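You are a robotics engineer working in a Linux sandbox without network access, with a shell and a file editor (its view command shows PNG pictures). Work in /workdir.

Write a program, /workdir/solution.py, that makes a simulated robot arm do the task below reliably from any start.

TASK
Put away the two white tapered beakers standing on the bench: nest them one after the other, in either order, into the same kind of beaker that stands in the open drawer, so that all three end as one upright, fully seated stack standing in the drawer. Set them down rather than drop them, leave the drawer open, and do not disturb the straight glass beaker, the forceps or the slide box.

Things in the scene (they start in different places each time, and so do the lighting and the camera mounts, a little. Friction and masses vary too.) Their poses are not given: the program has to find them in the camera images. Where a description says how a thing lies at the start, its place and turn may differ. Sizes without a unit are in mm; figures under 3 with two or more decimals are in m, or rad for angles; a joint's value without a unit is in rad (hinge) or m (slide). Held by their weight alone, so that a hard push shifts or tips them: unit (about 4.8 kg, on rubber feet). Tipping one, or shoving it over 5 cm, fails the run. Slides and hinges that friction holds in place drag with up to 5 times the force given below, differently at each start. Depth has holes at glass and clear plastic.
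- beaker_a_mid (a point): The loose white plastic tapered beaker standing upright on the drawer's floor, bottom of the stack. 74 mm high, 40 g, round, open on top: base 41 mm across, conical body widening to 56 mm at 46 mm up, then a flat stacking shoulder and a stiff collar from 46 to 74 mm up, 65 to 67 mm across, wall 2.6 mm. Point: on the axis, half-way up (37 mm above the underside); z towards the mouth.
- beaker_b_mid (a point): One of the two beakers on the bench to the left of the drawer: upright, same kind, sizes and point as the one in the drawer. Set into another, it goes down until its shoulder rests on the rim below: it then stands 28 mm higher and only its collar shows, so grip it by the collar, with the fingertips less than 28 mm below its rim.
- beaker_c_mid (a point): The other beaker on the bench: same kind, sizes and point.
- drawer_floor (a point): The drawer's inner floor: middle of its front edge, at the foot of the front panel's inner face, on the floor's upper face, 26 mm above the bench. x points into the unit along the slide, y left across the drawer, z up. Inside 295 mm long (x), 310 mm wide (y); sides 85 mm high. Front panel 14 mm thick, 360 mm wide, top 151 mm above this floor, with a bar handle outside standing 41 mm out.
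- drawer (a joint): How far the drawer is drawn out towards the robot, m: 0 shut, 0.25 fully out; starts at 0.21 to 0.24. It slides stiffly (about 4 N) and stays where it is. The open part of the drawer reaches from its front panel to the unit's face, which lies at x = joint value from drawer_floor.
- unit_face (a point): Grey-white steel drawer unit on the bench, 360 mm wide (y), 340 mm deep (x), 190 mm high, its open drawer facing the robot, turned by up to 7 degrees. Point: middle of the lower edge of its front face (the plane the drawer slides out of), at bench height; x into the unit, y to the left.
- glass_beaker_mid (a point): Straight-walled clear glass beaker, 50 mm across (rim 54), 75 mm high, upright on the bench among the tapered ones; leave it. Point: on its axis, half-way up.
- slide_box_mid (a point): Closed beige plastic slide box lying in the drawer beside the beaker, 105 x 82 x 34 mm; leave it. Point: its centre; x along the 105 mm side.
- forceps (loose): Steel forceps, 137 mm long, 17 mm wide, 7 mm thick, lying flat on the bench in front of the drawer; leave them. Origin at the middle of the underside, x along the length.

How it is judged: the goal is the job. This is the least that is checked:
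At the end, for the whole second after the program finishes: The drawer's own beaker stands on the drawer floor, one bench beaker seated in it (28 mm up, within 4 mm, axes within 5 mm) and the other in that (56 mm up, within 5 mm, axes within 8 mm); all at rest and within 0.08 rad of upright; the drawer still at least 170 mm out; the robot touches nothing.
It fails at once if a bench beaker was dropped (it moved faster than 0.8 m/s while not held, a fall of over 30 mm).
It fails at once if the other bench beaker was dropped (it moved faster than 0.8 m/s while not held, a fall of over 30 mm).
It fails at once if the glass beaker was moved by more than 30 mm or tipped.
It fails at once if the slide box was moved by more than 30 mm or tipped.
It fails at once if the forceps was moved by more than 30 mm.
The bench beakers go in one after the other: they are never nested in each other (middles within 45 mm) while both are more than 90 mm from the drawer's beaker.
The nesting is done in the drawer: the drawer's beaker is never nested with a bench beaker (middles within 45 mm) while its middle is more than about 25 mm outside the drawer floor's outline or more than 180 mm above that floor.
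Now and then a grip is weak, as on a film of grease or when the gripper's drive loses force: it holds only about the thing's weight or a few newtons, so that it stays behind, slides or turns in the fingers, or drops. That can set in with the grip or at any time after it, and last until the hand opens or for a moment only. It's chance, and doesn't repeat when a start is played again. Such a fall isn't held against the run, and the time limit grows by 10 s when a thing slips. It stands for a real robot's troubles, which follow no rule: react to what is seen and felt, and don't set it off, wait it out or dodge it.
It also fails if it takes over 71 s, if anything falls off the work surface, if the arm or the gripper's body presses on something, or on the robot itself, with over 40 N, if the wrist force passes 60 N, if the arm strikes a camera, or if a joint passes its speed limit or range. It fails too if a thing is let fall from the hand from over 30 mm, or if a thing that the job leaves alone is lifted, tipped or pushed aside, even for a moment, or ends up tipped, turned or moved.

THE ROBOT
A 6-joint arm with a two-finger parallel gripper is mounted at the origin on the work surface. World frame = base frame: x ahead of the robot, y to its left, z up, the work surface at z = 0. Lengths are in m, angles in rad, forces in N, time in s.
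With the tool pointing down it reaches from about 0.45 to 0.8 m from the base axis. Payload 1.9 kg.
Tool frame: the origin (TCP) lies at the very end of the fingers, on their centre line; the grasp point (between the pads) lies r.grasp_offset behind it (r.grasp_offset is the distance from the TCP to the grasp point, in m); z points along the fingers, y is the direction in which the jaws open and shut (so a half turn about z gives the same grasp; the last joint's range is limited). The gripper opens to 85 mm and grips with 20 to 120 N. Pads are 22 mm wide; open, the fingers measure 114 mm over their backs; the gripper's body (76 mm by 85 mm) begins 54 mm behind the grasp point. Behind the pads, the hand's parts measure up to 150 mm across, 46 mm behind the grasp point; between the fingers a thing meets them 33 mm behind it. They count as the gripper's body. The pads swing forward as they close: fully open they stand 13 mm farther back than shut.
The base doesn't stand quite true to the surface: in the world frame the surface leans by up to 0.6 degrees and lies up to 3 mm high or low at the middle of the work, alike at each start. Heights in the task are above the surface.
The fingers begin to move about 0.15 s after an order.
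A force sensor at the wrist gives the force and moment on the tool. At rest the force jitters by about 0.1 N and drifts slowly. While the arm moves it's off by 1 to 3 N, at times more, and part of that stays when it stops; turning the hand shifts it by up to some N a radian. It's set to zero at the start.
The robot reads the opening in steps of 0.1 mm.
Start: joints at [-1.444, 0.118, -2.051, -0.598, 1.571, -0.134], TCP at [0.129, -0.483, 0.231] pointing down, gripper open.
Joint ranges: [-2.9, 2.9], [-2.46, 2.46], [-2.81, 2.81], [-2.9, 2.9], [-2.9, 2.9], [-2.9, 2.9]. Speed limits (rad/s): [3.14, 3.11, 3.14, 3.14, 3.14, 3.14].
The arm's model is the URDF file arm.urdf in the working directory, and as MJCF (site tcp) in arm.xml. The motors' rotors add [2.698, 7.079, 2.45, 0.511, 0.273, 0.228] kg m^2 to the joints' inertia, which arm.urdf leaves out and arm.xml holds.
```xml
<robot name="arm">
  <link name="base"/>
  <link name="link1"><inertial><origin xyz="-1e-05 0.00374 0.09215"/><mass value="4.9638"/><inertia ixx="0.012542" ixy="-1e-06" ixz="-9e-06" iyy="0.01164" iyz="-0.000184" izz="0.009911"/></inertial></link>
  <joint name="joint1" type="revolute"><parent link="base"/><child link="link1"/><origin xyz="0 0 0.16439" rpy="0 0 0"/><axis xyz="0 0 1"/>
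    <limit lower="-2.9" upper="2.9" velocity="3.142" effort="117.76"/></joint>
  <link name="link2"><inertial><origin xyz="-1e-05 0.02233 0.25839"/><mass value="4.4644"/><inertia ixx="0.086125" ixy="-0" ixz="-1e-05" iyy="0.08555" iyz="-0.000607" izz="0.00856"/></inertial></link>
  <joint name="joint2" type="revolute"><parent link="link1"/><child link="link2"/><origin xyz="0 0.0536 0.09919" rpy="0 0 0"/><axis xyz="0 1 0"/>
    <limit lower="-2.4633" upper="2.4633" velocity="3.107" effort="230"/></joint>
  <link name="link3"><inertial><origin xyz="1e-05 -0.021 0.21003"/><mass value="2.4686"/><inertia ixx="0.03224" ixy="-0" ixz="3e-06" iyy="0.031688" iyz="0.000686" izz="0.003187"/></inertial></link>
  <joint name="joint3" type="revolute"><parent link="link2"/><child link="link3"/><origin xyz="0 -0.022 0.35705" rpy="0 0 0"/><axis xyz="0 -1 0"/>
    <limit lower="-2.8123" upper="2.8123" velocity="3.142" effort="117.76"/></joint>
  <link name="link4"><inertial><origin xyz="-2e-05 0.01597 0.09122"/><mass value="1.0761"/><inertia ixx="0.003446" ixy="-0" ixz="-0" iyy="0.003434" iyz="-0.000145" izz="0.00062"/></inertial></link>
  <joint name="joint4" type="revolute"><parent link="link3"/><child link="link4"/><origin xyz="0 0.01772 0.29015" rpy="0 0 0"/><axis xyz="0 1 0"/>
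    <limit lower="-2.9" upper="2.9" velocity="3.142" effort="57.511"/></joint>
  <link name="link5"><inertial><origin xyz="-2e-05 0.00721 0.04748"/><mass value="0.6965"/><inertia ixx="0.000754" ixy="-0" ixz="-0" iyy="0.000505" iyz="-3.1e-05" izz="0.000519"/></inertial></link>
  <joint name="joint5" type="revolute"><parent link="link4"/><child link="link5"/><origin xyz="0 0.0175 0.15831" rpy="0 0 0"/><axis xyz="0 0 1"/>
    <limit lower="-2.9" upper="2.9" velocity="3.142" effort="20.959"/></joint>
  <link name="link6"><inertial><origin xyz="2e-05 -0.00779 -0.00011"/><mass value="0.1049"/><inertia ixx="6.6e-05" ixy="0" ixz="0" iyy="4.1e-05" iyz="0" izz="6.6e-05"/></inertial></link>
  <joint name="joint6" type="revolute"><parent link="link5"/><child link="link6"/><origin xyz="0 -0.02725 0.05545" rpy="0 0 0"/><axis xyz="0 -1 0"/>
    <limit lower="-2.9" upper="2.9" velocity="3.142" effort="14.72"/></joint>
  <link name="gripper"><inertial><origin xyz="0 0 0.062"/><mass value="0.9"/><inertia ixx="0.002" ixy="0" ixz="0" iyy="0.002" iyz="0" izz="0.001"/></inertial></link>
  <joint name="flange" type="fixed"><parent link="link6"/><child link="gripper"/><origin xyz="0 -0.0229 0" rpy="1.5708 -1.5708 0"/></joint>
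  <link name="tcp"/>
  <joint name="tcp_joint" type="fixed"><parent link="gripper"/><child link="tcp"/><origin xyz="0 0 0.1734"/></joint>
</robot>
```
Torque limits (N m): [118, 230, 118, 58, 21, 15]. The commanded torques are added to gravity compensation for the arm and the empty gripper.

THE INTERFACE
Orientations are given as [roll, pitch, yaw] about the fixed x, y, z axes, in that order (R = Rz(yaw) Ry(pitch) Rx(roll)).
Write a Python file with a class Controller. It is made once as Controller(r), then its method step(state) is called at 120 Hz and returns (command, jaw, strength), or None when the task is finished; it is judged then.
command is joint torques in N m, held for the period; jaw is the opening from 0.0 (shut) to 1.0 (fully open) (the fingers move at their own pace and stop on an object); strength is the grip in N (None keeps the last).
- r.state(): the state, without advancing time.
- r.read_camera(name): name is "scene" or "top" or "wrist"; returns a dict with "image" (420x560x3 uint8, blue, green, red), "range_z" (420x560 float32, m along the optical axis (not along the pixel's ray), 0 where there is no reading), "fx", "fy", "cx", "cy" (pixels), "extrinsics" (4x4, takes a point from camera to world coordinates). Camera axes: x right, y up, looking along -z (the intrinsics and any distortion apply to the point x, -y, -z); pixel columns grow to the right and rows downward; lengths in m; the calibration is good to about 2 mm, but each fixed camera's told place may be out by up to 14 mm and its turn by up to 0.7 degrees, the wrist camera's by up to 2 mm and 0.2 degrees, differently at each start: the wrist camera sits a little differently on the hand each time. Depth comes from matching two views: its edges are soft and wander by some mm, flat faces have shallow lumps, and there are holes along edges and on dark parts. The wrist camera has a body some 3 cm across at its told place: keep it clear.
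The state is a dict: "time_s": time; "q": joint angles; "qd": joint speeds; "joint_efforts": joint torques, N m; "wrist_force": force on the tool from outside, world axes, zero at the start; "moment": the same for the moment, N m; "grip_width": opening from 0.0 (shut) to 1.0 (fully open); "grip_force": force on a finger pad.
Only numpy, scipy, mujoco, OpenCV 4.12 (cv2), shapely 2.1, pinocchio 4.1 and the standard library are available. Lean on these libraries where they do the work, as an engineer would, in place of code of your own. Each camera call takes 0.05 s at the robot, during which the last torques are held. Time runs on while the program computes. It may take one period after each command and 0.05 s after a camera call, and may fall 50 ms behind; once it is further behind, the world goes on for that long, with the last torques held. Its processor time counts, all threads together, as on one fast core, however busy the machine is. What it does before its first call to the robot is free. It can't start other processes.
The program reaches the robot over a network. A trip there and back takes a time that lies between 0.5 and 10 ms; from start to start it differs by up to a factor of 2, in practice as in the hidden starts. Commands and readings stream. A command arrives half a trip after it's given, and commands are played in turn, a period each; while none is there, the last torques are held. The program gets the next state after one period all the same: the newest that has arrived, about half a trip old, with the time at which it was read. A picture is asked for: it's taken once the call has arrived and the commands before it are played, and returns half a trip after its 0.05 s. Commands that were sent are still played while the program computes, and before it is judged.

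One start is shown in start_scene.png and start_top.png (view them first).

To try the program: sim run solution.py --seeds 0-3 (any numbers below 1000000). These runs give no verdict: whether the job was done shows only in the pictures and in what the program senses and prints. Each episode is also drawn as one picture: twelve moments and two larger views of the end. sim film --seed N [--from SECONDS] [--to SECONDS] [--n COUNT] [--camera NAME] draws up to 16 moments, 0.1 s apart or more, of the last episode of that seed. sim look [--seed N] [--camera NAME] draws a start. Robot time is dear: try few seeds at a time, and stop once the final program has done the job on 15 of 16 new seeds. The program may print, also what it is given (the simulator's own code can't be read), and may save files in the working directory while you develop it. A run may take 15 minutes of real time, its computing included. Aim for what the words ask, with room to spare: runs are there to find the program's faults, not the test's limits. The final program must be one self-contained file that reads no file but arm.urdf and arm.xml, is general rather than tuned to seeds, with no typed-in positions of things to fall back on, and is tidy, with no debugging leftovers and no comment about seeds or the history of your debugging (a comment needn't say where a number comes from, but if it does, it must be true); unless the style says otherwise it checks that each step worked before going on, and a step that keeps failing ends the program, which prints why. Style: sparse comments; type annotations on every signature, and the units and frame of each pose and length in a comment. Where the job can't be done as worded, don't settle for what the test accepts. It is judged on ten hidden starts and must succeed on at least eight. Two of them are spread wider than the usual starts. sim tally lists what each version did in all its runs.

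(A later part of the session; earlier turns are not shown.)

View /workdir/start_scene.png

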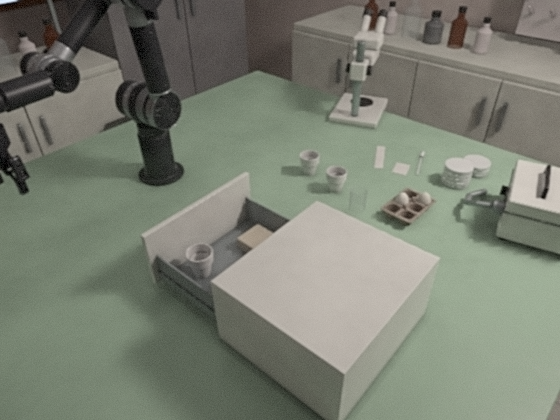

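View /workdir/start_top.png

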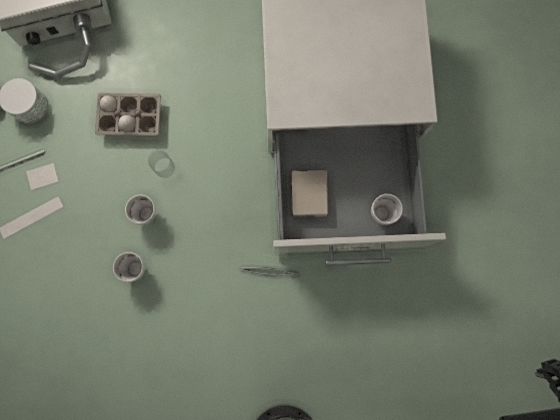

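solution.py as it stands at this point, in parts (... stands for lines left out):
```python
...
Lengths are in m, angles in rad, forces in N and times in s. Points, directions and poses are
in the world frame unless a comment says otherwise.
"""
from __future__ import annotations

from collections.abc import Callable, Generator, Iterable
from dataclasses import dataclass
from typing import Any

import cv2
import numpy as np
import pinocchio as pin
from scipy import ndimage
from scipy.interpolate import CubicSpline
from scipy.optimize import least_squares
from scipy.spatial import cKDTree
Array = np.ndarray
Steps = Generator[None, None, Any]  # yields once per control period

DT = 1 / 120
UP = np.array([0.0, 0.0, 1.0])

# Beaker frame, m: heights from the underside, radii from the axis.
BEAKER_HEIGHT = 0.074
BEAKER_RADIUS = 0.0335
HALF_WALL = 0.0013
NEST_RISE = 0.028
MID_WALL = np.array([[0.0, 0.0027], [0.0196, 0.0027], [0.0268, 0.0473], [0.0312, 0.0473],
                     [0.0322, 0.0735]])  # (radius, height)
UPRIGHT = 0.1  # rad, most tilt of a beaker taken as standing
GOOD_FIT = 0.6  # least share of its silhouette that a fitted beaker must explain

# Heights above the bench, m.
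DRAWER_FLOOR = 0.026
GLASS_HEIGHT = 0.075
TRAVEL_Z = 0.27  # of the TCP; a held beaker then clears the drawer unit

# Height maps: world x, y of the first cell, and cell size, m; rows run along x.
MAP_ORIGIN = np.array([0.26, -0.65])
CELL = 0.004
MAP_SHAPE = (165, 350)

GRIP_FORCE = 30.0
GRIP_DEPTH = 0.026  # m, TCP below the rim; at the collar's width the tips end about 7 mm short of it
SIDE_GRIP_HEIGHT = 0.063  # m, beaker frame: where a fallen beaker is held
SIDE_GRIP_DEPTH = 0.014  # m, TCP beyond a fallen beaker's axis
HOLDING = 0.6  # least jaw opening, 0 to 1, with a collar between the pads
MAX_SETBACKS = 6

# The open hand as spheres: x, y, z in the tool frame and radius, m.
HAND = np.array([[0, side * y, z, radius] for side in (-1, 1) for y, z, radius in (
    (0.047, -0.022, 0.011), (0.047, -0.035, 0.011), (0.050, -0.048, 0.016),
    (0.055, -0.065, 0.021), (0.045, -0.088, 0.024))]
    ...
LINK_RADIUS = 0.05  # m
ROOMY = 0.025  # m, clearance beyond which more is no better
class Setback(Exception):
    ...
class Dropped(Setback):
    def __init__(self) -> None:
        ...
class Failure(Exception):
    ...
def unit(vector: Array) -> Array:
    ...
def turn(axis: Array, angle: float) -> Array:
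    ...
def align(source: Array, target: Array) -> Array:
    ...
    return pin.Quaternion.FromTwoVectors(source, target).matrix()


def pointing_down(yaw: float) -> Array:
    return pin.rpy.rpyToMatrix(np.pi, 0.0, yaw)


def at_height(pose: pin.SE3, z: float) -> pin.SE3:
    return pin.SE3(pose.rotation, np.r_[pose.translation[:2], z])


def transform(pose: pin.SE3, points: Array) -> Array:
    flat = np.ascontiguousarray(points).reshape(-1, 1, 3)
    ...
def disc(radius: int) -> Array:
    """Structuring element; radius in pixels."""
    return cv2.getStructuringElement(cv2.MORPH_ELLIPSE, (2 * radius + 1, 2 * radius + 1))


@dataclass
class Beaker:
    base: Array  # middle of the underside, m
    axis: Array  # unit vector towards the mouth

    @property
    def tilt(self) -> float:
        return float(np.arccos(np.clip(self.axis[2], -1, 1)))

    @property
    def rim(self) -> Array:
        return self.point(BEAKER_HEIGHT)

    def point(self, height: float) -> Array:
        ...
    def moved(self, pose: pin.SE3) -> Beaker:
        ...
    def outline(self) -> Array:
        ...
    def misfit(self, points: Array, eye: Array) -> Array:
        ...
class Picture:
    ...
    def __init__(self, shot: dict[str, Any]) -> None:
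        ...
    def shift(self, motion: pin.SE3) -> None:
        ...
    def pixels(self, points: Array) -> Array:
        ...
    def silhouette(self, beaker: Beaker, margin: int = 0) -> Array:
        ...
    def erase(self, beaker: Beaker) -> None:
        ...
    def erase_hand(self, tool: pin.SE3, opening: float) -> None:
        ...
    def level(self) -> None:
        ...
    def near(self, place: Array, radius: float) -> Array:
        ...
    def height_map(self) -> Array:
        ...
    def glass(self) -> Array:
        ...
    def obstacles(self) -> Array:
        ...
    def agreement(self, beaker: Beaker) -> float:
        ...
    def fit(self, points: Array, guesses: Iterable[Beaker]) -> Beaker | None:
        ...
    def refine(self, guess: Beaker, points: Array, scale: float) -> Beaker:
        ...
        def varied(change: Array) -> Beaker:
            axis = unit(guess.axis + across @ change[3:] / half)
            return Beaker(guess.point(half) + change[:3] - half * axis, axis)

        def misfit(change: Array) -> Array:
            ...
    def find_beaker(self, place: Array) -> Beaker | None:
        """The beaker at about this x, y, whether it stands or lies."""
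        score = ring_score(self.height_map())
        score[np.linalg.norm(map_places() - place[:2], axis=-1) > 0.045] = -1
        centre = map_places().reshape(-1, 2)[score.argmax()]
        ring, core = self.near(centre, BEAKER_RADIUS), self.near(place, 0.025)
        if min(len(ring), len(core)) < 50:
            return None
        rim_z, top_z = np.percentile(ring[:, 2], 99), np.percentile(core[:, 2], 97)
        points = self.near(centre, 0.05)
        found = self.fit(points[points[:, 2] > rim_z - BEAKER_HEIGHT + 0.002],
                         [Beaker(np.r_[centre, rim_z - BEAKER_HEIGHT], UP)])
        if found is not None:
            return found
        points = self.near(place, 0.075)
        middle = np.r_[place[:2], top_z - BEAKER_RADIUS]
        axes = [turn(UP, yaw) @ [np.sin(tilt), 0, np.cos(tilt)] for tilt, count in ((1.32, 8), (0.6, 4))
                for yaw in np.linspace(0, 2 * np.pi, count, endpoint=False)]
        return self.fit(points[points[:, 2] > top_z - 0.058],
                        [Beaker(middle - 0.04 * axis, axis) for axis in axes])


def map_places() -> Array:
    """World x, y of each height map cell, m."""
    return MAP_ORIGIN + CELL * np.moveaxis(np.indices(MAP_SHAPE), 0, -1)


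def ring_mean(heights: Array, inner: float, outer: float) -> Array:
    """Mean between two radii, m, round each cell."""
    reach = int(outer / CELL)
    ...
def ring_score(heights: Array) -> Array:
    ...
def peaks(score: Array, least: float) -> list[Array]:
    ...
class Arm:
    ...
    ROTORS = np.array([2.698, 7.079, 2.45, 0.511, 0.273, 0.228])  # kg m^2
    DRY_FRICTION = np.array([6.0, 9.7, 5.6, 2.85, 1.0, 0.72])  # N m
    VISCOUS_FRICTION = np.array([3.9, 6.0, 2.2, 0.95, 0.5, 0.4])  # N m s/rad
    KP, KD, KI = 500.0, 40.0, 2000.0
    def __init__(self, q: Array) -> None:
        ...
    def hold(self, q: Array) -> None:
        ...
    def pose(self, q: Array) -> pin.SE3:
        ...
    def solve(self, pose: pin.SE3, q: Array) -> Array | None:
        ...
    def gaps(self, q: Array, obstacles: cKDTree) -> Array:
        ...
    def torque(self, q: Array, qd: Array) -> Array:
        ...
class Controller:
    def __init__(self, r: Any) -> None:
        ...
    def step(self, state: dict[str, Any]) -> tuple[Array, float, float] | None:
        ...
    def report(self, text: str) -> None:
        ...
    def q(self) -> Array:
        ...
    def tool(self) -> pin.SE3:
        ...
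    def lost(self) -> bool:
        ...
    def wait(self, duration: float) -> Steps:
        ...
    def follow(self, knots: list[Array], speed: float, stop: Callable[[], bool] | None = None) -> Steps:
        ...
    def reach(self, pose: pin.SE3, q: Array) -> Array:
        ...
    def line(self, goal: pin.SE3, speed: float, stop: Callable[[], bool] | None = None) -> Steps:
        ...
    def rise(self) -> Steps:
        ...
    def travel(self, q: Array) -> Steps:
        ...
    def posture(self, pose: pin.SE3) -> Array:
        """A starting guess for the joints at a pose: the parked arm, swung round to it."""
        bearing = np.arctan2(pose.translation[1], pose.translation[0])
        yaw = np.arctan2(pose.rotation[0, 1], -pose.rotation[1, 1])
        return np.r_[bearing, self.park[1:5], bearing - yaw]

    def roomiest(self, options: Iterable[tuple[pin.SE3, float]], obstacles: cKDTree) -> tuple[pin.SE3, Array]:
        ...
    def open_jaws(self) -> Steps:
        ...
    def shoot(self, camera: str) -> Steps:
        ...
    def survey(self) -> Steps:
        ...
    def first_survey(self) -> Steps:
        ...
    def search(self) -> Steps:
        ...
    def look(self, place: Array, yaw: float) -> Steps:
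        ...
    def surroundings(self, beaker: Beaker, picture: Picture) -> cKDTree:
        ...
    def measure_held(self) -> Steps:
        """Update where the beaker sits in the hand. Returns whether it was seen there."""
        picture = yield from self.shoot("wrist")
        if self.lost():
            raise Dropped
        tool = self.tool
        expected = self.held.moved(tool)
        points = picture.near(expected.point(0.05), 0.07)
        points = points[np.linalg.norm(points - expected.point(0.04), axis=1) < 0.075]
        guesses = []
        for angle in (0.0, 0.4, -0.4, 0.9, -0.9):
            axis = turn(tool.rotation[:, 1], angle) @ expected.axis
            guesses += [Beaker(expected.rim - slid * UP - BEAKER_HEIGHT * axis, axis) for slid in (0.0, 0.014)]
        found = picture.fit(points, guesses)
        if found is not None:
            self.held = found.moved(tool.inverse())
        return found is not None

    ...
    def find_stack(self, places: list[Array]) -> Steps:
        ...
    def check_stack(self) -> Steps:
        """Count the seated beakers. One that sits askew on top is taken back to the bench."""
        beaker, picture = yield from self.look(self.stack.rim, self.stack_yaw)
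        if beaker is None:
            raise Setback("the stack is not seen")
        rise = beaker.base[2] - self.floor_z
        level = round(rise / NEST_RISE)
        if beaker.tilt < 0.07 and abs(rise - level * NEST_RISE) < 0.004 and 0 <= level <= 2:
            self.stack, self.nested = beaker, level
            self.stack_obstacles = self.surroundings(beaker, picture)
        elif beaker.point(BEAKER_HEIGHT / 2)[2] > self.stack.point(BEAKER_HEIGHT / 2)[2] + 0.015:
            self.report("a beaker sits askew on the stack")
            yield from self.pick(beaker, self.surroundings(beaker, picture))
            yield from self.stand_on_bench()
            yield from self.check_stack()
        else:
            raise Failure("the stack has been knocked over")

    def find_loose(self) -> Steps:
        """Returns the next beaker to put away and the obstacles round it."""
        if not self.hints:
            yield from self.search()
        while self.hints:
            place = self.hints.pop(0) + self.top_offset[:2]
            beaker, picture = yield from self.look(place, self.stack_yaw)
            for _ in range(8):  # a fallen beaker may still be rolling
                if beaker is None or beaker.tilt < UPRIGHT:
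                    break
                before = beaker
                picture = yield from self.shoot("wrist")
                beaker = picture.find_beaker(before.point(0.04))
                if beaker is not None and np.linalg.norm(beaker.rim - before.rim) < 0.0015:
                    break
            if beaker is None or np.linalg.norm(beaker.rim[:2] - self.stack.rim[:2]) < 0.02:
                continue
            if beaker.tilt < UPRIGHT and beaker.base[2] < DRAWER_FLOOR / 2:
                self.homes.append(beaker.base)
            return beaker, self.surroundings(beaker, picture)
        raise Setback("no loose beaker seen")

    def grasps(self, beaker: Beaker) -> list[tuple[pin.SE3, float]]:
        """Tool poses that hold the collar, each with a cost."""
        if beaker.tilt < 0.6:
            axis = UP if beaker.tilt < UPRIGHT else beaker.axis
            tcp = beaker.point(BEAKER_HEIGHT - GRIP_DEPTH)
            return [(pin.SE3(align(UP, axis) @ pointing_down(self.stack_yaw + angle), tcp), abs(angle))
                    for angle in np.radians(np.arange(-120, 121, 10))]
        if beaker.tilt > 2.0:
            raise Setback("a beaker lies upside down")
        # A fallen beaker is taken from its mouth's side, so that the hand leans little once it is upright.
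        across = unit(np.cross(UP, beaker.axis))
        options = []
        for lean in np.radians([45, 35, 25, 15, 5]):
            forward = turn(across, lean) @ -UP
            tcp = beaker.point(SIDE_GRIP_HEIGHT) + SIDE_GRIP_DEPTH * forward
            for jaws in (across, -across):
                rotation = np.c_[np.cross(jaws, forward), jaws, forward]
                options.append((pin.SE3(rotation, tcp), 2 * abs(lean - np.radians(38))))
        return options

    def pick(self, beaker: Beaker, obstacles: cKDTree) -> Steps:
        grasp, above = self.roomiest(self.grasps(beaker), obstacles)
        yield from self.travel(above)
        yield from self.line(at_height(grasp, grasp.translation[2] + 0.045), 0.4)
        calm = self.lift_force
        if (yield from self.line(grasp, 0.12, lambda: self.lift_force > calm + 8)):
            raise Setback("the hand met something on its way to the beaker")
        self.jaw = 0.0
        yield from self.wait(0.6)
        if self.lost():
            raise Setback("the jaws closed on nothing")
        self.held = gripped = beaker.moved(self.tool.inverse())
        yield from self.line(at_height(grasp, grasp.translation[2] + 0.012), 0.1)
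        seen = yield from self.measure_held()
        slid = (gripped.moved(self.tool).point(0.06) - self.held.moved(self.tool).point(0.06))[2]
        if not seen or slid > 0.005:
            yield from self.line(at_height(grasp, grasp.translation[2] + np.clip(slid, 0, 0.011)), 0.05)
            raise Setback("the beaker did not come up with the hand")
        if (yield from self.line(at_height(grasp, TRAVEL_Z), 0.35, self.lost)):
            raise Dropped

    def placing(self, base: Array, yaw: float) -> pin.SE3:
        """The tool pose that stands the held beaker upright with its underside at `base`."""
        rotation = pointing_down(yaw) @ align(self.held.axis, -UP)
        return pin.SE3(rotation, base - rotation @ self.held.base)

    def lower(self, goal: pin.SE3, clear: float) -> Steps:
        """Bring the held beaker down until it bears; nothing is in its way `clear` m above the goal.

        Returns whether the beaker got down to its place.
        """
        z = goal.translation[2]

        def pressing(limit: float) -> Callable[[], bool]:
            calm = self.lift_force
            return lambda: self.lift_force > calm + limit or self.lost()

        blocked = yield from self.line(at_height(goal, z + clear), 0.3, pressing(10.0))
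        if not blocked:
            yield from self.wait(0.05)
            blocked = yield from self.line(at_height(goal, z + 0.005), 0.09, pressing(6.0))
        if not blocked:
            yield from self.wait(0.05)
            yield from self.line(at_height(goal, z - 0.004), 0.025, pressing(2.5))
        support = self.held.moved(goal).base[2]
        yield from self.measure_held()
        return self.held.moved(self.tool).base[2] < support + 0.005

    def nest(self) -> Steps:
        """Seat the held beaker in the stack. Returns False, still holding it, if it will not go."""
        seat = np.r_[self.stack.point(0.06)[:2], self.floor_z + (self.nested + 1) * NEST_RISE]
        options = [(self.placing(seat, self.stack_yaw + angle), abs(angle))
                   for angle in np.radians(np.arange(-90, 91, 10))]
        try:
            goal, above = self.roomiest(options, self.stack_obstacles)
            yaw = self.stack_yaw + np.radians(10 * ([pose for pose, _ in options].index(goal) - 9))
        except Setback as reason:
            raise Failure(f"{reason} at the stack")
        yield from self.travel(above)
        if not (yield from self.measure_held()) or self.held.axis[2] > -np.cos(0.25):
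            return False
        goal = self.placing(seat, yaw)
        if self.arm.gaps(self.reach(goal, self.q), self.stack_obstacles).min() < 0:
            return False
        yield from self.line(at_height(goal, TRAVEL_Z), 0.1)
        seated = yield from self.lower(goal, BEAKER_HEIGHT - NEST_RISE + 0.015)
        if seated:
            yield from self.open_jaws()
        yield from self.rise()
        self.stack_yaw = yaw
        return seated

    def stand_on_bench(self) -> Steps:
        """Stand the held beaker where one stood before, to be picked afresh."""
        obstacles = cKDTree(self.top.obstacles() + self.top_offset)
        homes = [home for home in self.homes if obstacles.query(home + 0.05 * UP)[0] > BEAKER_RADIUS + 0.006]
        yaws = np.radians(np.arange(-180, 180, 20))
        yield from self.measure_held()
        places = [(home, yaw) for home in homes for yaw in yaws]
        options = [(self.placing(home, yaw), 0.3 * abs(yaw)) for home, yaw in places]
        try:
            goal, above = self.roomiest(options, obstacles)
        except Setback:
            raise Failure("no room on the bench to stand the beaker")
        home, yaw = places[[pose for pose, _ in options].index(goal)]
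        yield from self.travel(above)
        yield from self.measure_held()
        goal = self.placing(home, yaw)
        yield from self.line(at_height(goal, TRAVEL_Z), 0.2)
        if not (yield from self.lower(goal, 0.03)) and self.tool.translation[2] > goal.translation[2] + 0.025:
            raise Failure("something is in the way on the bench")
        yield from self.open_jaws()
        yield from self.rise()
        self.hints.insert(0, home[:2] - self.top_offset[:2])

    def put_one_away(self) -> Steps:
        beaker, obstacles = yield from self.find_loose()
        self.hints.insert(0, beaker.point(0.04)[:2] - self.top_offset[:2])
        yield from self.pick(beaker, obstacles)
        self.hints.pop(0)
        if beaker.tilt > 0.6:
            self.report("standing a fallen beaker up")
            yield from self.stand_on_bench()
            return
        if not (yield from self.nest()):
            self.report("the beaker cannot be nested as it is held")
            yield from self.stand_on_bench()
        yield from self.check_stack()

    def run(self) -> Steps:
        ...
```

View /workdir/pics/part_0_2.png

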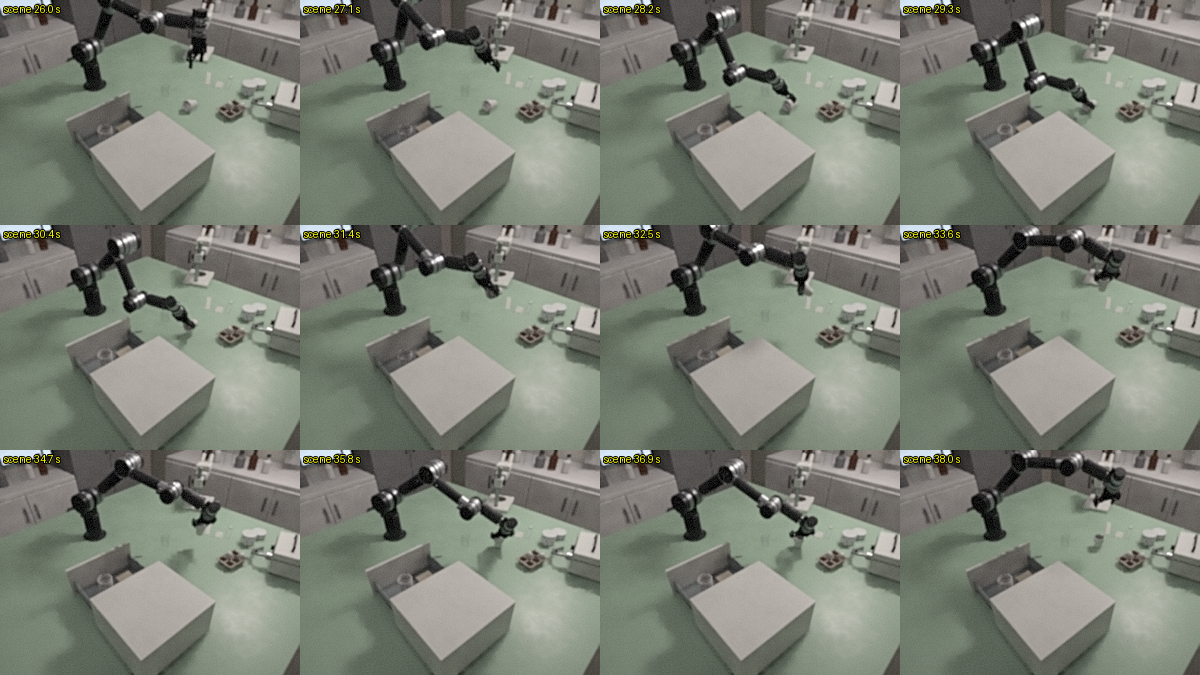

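```bash
cd /workdir; python - <<'E'
s=open('solution.py').read()
def rep(a,b):
    global s
    assert s.count(a)==1,(s.count(a),a)
    s=s.replace(a,b)
def between(a,b,new):
    global s
    i=s.index(a);j=s.index(b,i);s=s[:i]+new+s[j:]
rep('''BEAKER_RADIUS = 0.0335
''','''BEAKER_RADIUS = 0.0335
BASE_RADIUS = 0.0205
''')
rep('''UPRIGHT = 0.1  # rad, most tilt of a beaker taken as standing
''','''
# Tilts of a beaker's axis from the vertical, rad.
UPRIGHT = 0.1  # up to this it stands
FALLEN = 0.6  # beyond this it cannot be taken from above its mouth
LYING = 1.316  # resting on the edges of its base and shoulder
INVERTED = 2.2

''')
rep('''SIDE_GRIP_HEIGHT = 0.063  # m, beaker frame: where a fallen beaker is held
''','''LYING_GRIP_HEIGHT = 0.063  # m, beaker frame: on the collar
INVERTED_GRIP_HEIGHT = 0.026  # m, beaker frame: on the cone
''')
rep('''HOLDING = 0.6  # least jaw opening, 0 to 1, with a collar between the pads''','''HOLDING = 0.45  # least jaw opening, 0 to 1, with a beaker between the pads''')
between('''        axes = [turn(UP, yaw)''','''

def map_places''','''        axes = [turn(UP, yaw) @ [np.sin(tilt), 0, np.cos(tilt)]
                for tilt, count in ((np.pi, 1), (LYING, 8), (FALLEN, 4), (INVERTED, 4))
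                for yaw in np.linspace(0, 2 * np.pi, count, endpoint=False)]
        return self.fit(points[points[:, 2] > top_z - 0.058],
                        [Beaker(middle - BEAKER_HEIGHT / 2 * axis, axis) for axis in axes])
''')
between('''        points = picture.near(expected.point(0.05), 0.07)''','''        found = picture.fit(points, guesses)''','''        points = picture.near(expected.middle, 0.075)
        points = points[np.linalg.norm(points - expected.middle, axis=1) < 0.075]
        pivot = tool.act(PAD_CONTACT)
        swings = [turn(tool.rotation[:, 1], angle) for angle in (0.0, 0.4, -0.4, 0.9, -0.9)]
        guesses = [expected.moved(pin.SE3(swing, pivot - swing @ pivot - slid * UP))
                   for swing in swings for slid in (0.0, 0.014)]
''')
rep('''HOLDING = 0.45''','''PAD_CONTACT = np.array([0.0, 0.0, -0.018])  # m, tool frame: about where a held beaker pivots
HOLDING = 0.45''')
rep('''    @property
    def rim(self)''','''    @property
    def middle(self) -> Array:
        return self.point(BEAKER_HEIGHT / 2)

    @property
    def rim(self)''')
s=s.replace('beaker.point(BEAKER_HEIGHT / 2)[2] > self.stack.point(BEAKER_HEIGHT / 2)[2]','beaker.middle[2] > self.stack.middle[2]').replace('before.point(0.04)','before.middle').replace('beaker.point(0.04)','beaker.middle').replace('guess.point(half)','guess.middle')
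between('''        """Tool poses that hold the collar''','''    def pick(''','''        """Tool poses that hold the beaker, each with a cost."""
        if beaker.tilt < FALLEN:
            axis = UP if beaker.tilt < UPRIGHT else beaker.axis
            tcp = beaker.point(BEAKER_HEIGHT - GRIP_DEPTH)
            return [(pin.SE3(align(UP, axis) @ pointing_down(self.stack_yaw + angle), tcp), abs(angle))
                    for angle in np.radians(np.arange(-120, 121, 10))]
        # The hand leans against the turn to come, so that it leans about as far the other way after it.
        if beaker.tilt < INVERTED:
            height, leans = LYING_GRIP_HEIGHT, np.radians([38, 48, 28, 18, 8, 0])
            pivots = [unit(np.cross(UP, beaker.axis))]
        else:
            height, leans = INVERTED_GRIP_HEIGHT, np.radians([50, 42, 34])
            pivots = [align(-UP, beaker.axis) @ turn(UP, yaw)[:, 0] for yaw in np.radians(np.arange(0, 360, 20))]
        options = []
        for pivot, lean in product(pivots, leans):
            forward = turn(pivot, lean) @ unit(pivot[2] * pivot - UP)
            tcp = beaker.point(height) + SIDE_GRIP_DEPTH * forward
            for jaws in (pivot, -pivot):
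                pose = pin.SE3(np.c_[np.cross(jaws, forward), jaws, forward], tcp)
                options.append((pose, 2 * abs(lean - leans[0]) + 0.2 * abs(heading(pose) - self.stack_yaw)))
        return options

''')
rep('from typing import Any','from itertools import product\nfrom typing import Any')
rep('''def at_height(''','''def heading(tool: pin.SE3) -> float:
    """The yaw of the downward tool pose that has its jaws the same way."""
    return float(np.arctan2(tool.rotation[0, 1], -tool.rotation[1, 1]))


def at_height(''')
rep('''        yaw = np.arctan2(pose.rotation[0, 1], -pose.rotation[1, 1])
        return np.r_[bearing, self.park[1:5], bearing - yaw]''','''        return np.r_[bearing, self.park[1:5], bearing - heading(pose)]''')
rep('''        slid = (gripped.moved(self.tool).point(0.06) - self.held.moved(self.tool).point(0.06))[2]
''','''        height = (PAD_CONTACT - gripped.base) @ gripped.axis
        slid = self.tool.rotation[2] @ (gripped.point(height) - self.held.point(height))
''')
between('''    def placing(''','''    def lower(''','''    def placing(self, spot: Array, yaw: float, tilt: float = 0.0) -> pin.SE3:
        """The tool pose that rests the held beaker, at a tilt, on a spot."""
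        axis = np.array([np.copysign(np.sin(tilt), self.held.axis[0]), 0.0, -np.cos(tilt)])
        rotation = pointing_down(yaw) @ align(self.held.axis, axis)
        middle = spot + (BASE_RADIUS * np.sin(tilt) + BEAKER_HEIGHT / 2 * np.cos(tilt)) * UP
        return pin.SE3(rotation, middle - rotation @ self.held.middle)

''')
rep('''            goal, above = self.roomiest(options, self.stack_obstacles)
            yaw = self.stack_yaw + np.radians(10 * ([pose for pose, _ in options].index(goal) - 9))
''','''            goal, above = self.roomiest(options, self.stack_obstacles)
''')
rep('''        yield from self.travel(above)
        if not (yield from self.measure_held()) or''','''        yaw = heading(goal)
        yield from self.travel(above)
        if not (yield from self.measure_held()) or''')
between('''    def stand_on_bench(''','''    def put_one_away''','''    def set_on_bench(self) -> Steps:
        """Set the held beaker down where one stood before, to be picked afresh.

        It is stood upright, or laid on its side if the hand is at its base.
        """
        yield from self.measure_held()
        tilt, room = (LYING, 0.05) if self.held.axis[2] > 0.3 else (0.0, 0.04)
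        obstacles = cKDTree(self.top.obstacles() + self.top_offset)
        homes = [home for home in self.homes if obstacles.query(home + 0.04 * UP)[0] > room]
        options = [(self.placing(home, yaw, tilt), 0.3 * abs(yaw - heading(self.tool)))
                   for home, yaw in product(homes, np.radians(np.arange(-180, 180, 15)))]
        try:
            goal, above = self.roomiest(options, obstacles)
        except Setback:
            raise Failure("no room on the bench to set the beaker down")
        home = min(homes, key=lambda spot: np.linalg.norm(spot - self.held.moved(goal).middle))
        yield from self.travel(above)
        yield from self.measure_held()
        goal = self.placing(home, heading(goal), tilt)
        yield from self.line(at_height(goal, TRAVEL_Z), 0.2)
        if (yield from self.lower(goal, 0.025)) > 0.02:
            raise Failure("something is in the way on the bench")
        yield from self.open_jaws()
        yield from self.rise()
        self.hints.insert(0, home[:2] - self.top_offset[:2])

''')
s=s.replace('stand_on_bench','set_on_bench')
rep("Returns whether the beaker got down to its place.","Returns how far above its place the beaker has stopped, m.")
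rep('''        support = self.held.moved(goal).base[2]
        yield from self.measure_held()
        return self.held.moved(self.tool).base[2] < support + 0.005
''','''        place = self.held.moved(goal).middle
        yield from self.measure_held()
        return self.held.moved(self.tool).middle[2] - place[2]
''')
rep("seated = yield from self.lower(goal, BEAKER_HEIGHT - NEST_RISE + 0.015)","seated = (yield from self.lower(goal, BEAKER_HEIGHT - NEST_RISE + 0.015)) < 0.005")
rep('''        if beaker.tilt > 0.6:
            self.report("standing a fallen beaker up")''','''        if beaker.tilt >= FALLEN:
            self.report("righting a fallen beaker")''')
open('solution.py','w').write(s)
E
(cat solution.py devtail.py; sed 's/TRIG/f>0.03/' droptail.py) > drop.py;  sim run drop.py --seeds 3 | sed 's/Beaker(base=array//; s/axis=array//'
(cat solution.py devtail.py; sed 's/TRIG/f>0.75/' droptail.py) > drop.py;  sim run drop.py --seeds 8-9 | sed 's/Beaker(base=array//; s/axis=array//'
```

```text
seed 3: ran (60.34 s, 0.78 s of it while the program computed)
  peaks (forces smoothed over 0.04 s; joint_speed as a share of its limit): {'wrist_N': 22.99, 'joint_speed': 0.64}
  printed:
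      1.6 s  look [ 0.552 -0.102] -> ([ 0.5496, -0.0901,  0.0268]), ([-0.0051,  0.0051,  1.    ])) 0.89
      3.1 s  look [0.4612 0.4103] -> ([ 0.4614,  0.4038, -0.0012]), ([ 0.0045, -0.0147,  0.9999])) 0.9
      3.1 s  room rpy [ 3.1416 -0.      0.    ] gap 0.058
      5.9 s  held True ([-0.0005,  0.0006,  0.0479]), ([ 0.0123,  0.0015, -0.9999])) w=65.3 f=33.5
      7.1 s  room rpy [ 3.1401 -0.0123  0.    ] gap 0.034
      7.4 s  HARNESS drop at [0.4699 0.391  0.2698]
      8.1 s  the beaker slipped out of the hand; trying again
     13.3 s  look [0.4612 0.4143] -> ([0.4616, 0.4078, 0.0742]), ([-0.009 ,  0.0029, -1.    ])) 0.92
     13.6 s  room rpy [ 3.1333  0.8726 -0.5299] gap 0.035
     17.4 s  held True ([-0.0177,  0.0009, -0.0293]), ([ 0.7635, -0.0054,  0.6458])) w=50.6 f=30.7
     18.6 s  righting a fallen beaker
     18.7 s  held True ([-0.0182,  0.0008, -0.0294]), ([ 0.7657, -0.0015,  0.6432])) w=50.6 f=30.7
     18.7 s  room rpy [-3.1397 -0.9534 -0.5264] gap 0.018
     21.4 s  held True ([-0.0183,  0.001 , -0.0294]), ([ 0.766 , -0.0071,  0.6428])) w=50.6 f=30.8
     24.1 s  held True ([-0.0183,  0.0007, -0.03  ]), ([ 0.7574, -0.0017,  0.6529])) w=50.6 f=31.0
     24.1 s  lower 0.0008074133415984265 err [0.0003 0.0001 0.0009]
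     26.7 s  look [0.4614 0.4038] -> ([0.4302, 0.425 , 0.0171]), ([ 0.8312, -0.4952,  0.2527])) 0.86
     26.9 s  room rpy [ 3.1416  0.6632 -0.5306] gap 0.023
     30.7 s  held True ([-0.0372,  0.0009,  0.0344]), ([ 0.6152, -0.0016, -0.7884])) w=66.1 f=33.4
     32.0 s  righting a fallen beaker
     32.1 s  held True ([-0.0375,  0.0011,  0.0342]), ([ 0.6182, -0.0053, -0.786 ])) w=66.1 f=33.4
     32.1 s  room rpy [-3.1349 -0.6664 -0.5259] gap 0.055
     34.0 s  held True ([-0.0376,  0.0011,  0.0341]), ([ 0.619 , -0.0058, -0.7853])) w=66.1 f=33.5
     36.4 s  held True ([-0.0376,  0.0013,  0.0341]), ([ 0.6201, -0.0079, -0.7845])) w=66.1 f=33.9
     36.4 s  lower 0.0012597698200307456 err [0.0003 0.0001 0.0013]
     38.7 s  look [0.4614 0.4038] -> ([ 0.4619,  0.4049, -0.0013]), ([-0.0016,  0.0017,  1.    ])) 0.91
     38.7 s  room rpy [ 3.1416 -0.      0.    ] gap 0.058
     41.5 s  held True ([-0.0003,  0.0006,  0.0481]), ([ 0.0069,  0.0018, -1.    ])) w=65.7 f=33.5
     42.7 s  room rpy [ 3.1398 -0.0069  0.    ] gap 0.033
     44.6 s  held True ([-0.0005,  0.0007,  0.0478]), ([ 0.01  ,  0.0004, -1.    ])) w=65.7 f=33.5
     47.3 s  held True ([-0.0012,  0.0007,  0.0478]), ([ 0.0218,  0.0001, -0.9998])) w=65.7 f=34.0
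     47.3 s  lower 0.0006137485581896723 err [ 0.0004 -0.      0.0006]
     48.8 s  look [ 0.5492 -0.0897] -> ([ 0.5492, -0.0896,  0.0549]), ([0.0002, 0.0067, 1.    ])) 0.93
     50.0 s  look [0.5372 0.1903] -> ([ 0.5339,  0.1844, -0.0006]), ([ 0.0034, -0.0074,  1.    ])) 0.91
     50.0 s  room rpy [ 3.1416  0.     -0.    ] gap 0.036
     52.8 s  held True ([-0.0004,  0.0005,  0.048 ]), ([ 0.0111,  0.0031, -0.9999])) w=65.7 f=33.5
     54.0 s  room rpy [ 3.1385 -0.0111  0.    ] gap 0.058
     55.0 s  held True ([-0.0004,  0.0005,  0.0479]), ([ 0.0133,  0.0032, -0.9999])) w=65.7 f=33.5
     57.5 s  held True ([-0.0012,  0.0005,  0.0479]), ([ 0.0243,  0.0018, -0.9997])) w=65.8 f=34.0
     57.5 s  lower 0.0005178330162956546 err [ 0.0005 -0.0001  0.0005]
     58.9 s  look [ 0.5492 -0.0891] -> ([ 0.5494, -0.0886,  0.083 ]), ([-0.0034, -0.0044,  1.    ])) 0.93
     58.9 s  both beakers are seated in the drawer
    data/r17992193471.pk
seed 3 drawn, picture: /workdir/pics/film_13_3.png
1 run
seed 8: ran (14.17 s, 2.64 s of it while the program computed)
  peaks (forces smoothed over 0.04 s; joint_speed as a share of its limit): {'wrist_N': 24.96, 'joint_speed': 0.59}
  printed:
      1.6 s  look [ 0.54  -0.078] -> ([ 0.5362, -0.0676,  0.0251]), ([ 0.0001, -0.0138,  0.9999])) 0.9
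      2.8 s  look [0.4042 0.2034] -> ([ 0.404 ,  0.196 , -0.0016]), ([-0.0112,  0.0158,  0.9998])) 0.9
      2.8 s  room rpy [ 3.1416 -0.      0.    ] gap 0.057
      5.6 s  held True ([-0.0004,  0.    ,  0.0475]), ([ 0.0101, -0.0038, -0.9999])) w=64.8 f=33.6
      6.8 s  room rpy [-3.1378 -0.0101 -0.    ] gap 0.048
      7.5 s  HARNESS drop at [0.5189 0.0052 0.2701]
      8.0 s  held False ([-0.0004,  0.    ,  0.0475]), ([ 0.0101, -0.0038, -0.9999])) w=43.3 f=0.0
      8.0 s  the beaker cannot be nested as it is held
      8.2 s  the beaker slipped out of the hand; trying again
      9.3 s  look [ 0.5362 -0.0686] -> None None
      9.3 s  the stack is not seen; trying again
      9.8 s  look [ 0.5362 -0.0686] -> None None
      9.8 s  the stack is not seen; trying again
     10.7 s  look [ 0.5362 -0.0686] -> None None
     10.7 s  the stack is not seen; trying again
     11.3 s  look [ 0.5362 -0.0686] -> None None
     11.3 s  the stack is not seen; trying again
     11.9 s  look [ 0.5362 -0.0686] -> None None
     11.9 s  the stack is not seen; trying again
     12.4 s  look [ 0.5362 -0.0686] -> None None
     12.4 s  giving up: the stack is not seen
    data/r17992194054.pk
seed 9: ran (23.77 s, 0.17 s of it while the program computed)
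  peaks (forces smoothed over 0.04 s; joint_speed as a share of its limit): {'wrist_N': 22.48, 'joint_speed': 0.54}
  printed:
      1.6 s  look [ 0.576 -0.186] -> ([ 0.5578, -0.1913,  0.0268]), ([-0.0011,  0.0046,  1.    ])) 0.88
      3.1 s  look [0.4177 0.2971] -> ([ 0.4189,  0.2897, -0.0006]), ([-0.0089,  0.0017,  1.    ])) 0.91
      3.1 s  room rpy [ 3.1416 -0.      0.    ] gap 0.058
      5.9 s  held True ([-0.0009,  0.0015,  0.0483]), ([ 0.0094, -0.0016, -1.    ])) w=65.3 f=33.5
      7.0 s  room rpy [-3.14   -0.0094 -0.    ] gap 0.038
      8.2 s  HARNESS drop at [ 0.5673 -0.0581  0.27  ]
      8.7 s  the beaker slipped out of the hand; trying again
      9.7 s  look [ 0.5577 -0.1909] -> ([ 0.5568, -0.2084,  0.0553]), ([0.0059, 0.0082, 0.9999])) 0.92
     13.1 s  look [0.5337 0.1691] -> ([ 0.5331,  0.1595, -0.0002]), ([-0.0161,  0.0036,  0.9999])) 0.89
     13.1 s  room rpy [ 3.1416 -0.      0.    ] gap 0.051
     15.9 s  held True ([-0.0008,  0.0015,  0.0486]), ([ 0.0072, -0.0011, -1.    ])) w=65.4 f=33.5
     17.1 s  room rpy [-3.1405 -0.0072 -0.    ] gap 0.043
     18.5 s  held True ([-0.001 ,  0.0015,  0.0483]), ([ 0.0119,  0.0007, -0.9999])) w=65.4 f=33.5
     21.0 s  held True ([-0.0017,  0.0015,  0.0484]), ([ 0.0198, -0.0001, -0.9998])) w=65.4 f=34.0
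     21.0 s  lower 0.000607563957123608 err [ 0.0005 -0.0001  0.0007]
     22.3 s  look [ 0.5572 -0.2078] -> ([ 0.5575, -0.2081,  0.0832]), ([0.0015, 0.0035, 1.    ])) 0.93
     22.3 s  both beakers are seated in the drawer
    data/r17992194400.pk
seed 8 drawn, picture: /workdir/pics/film_15_8.png
seed 9 drawn, picture: /workdir/pics/film_15_9.png
2 run
```

View /workdir/pics/film_15_8.png

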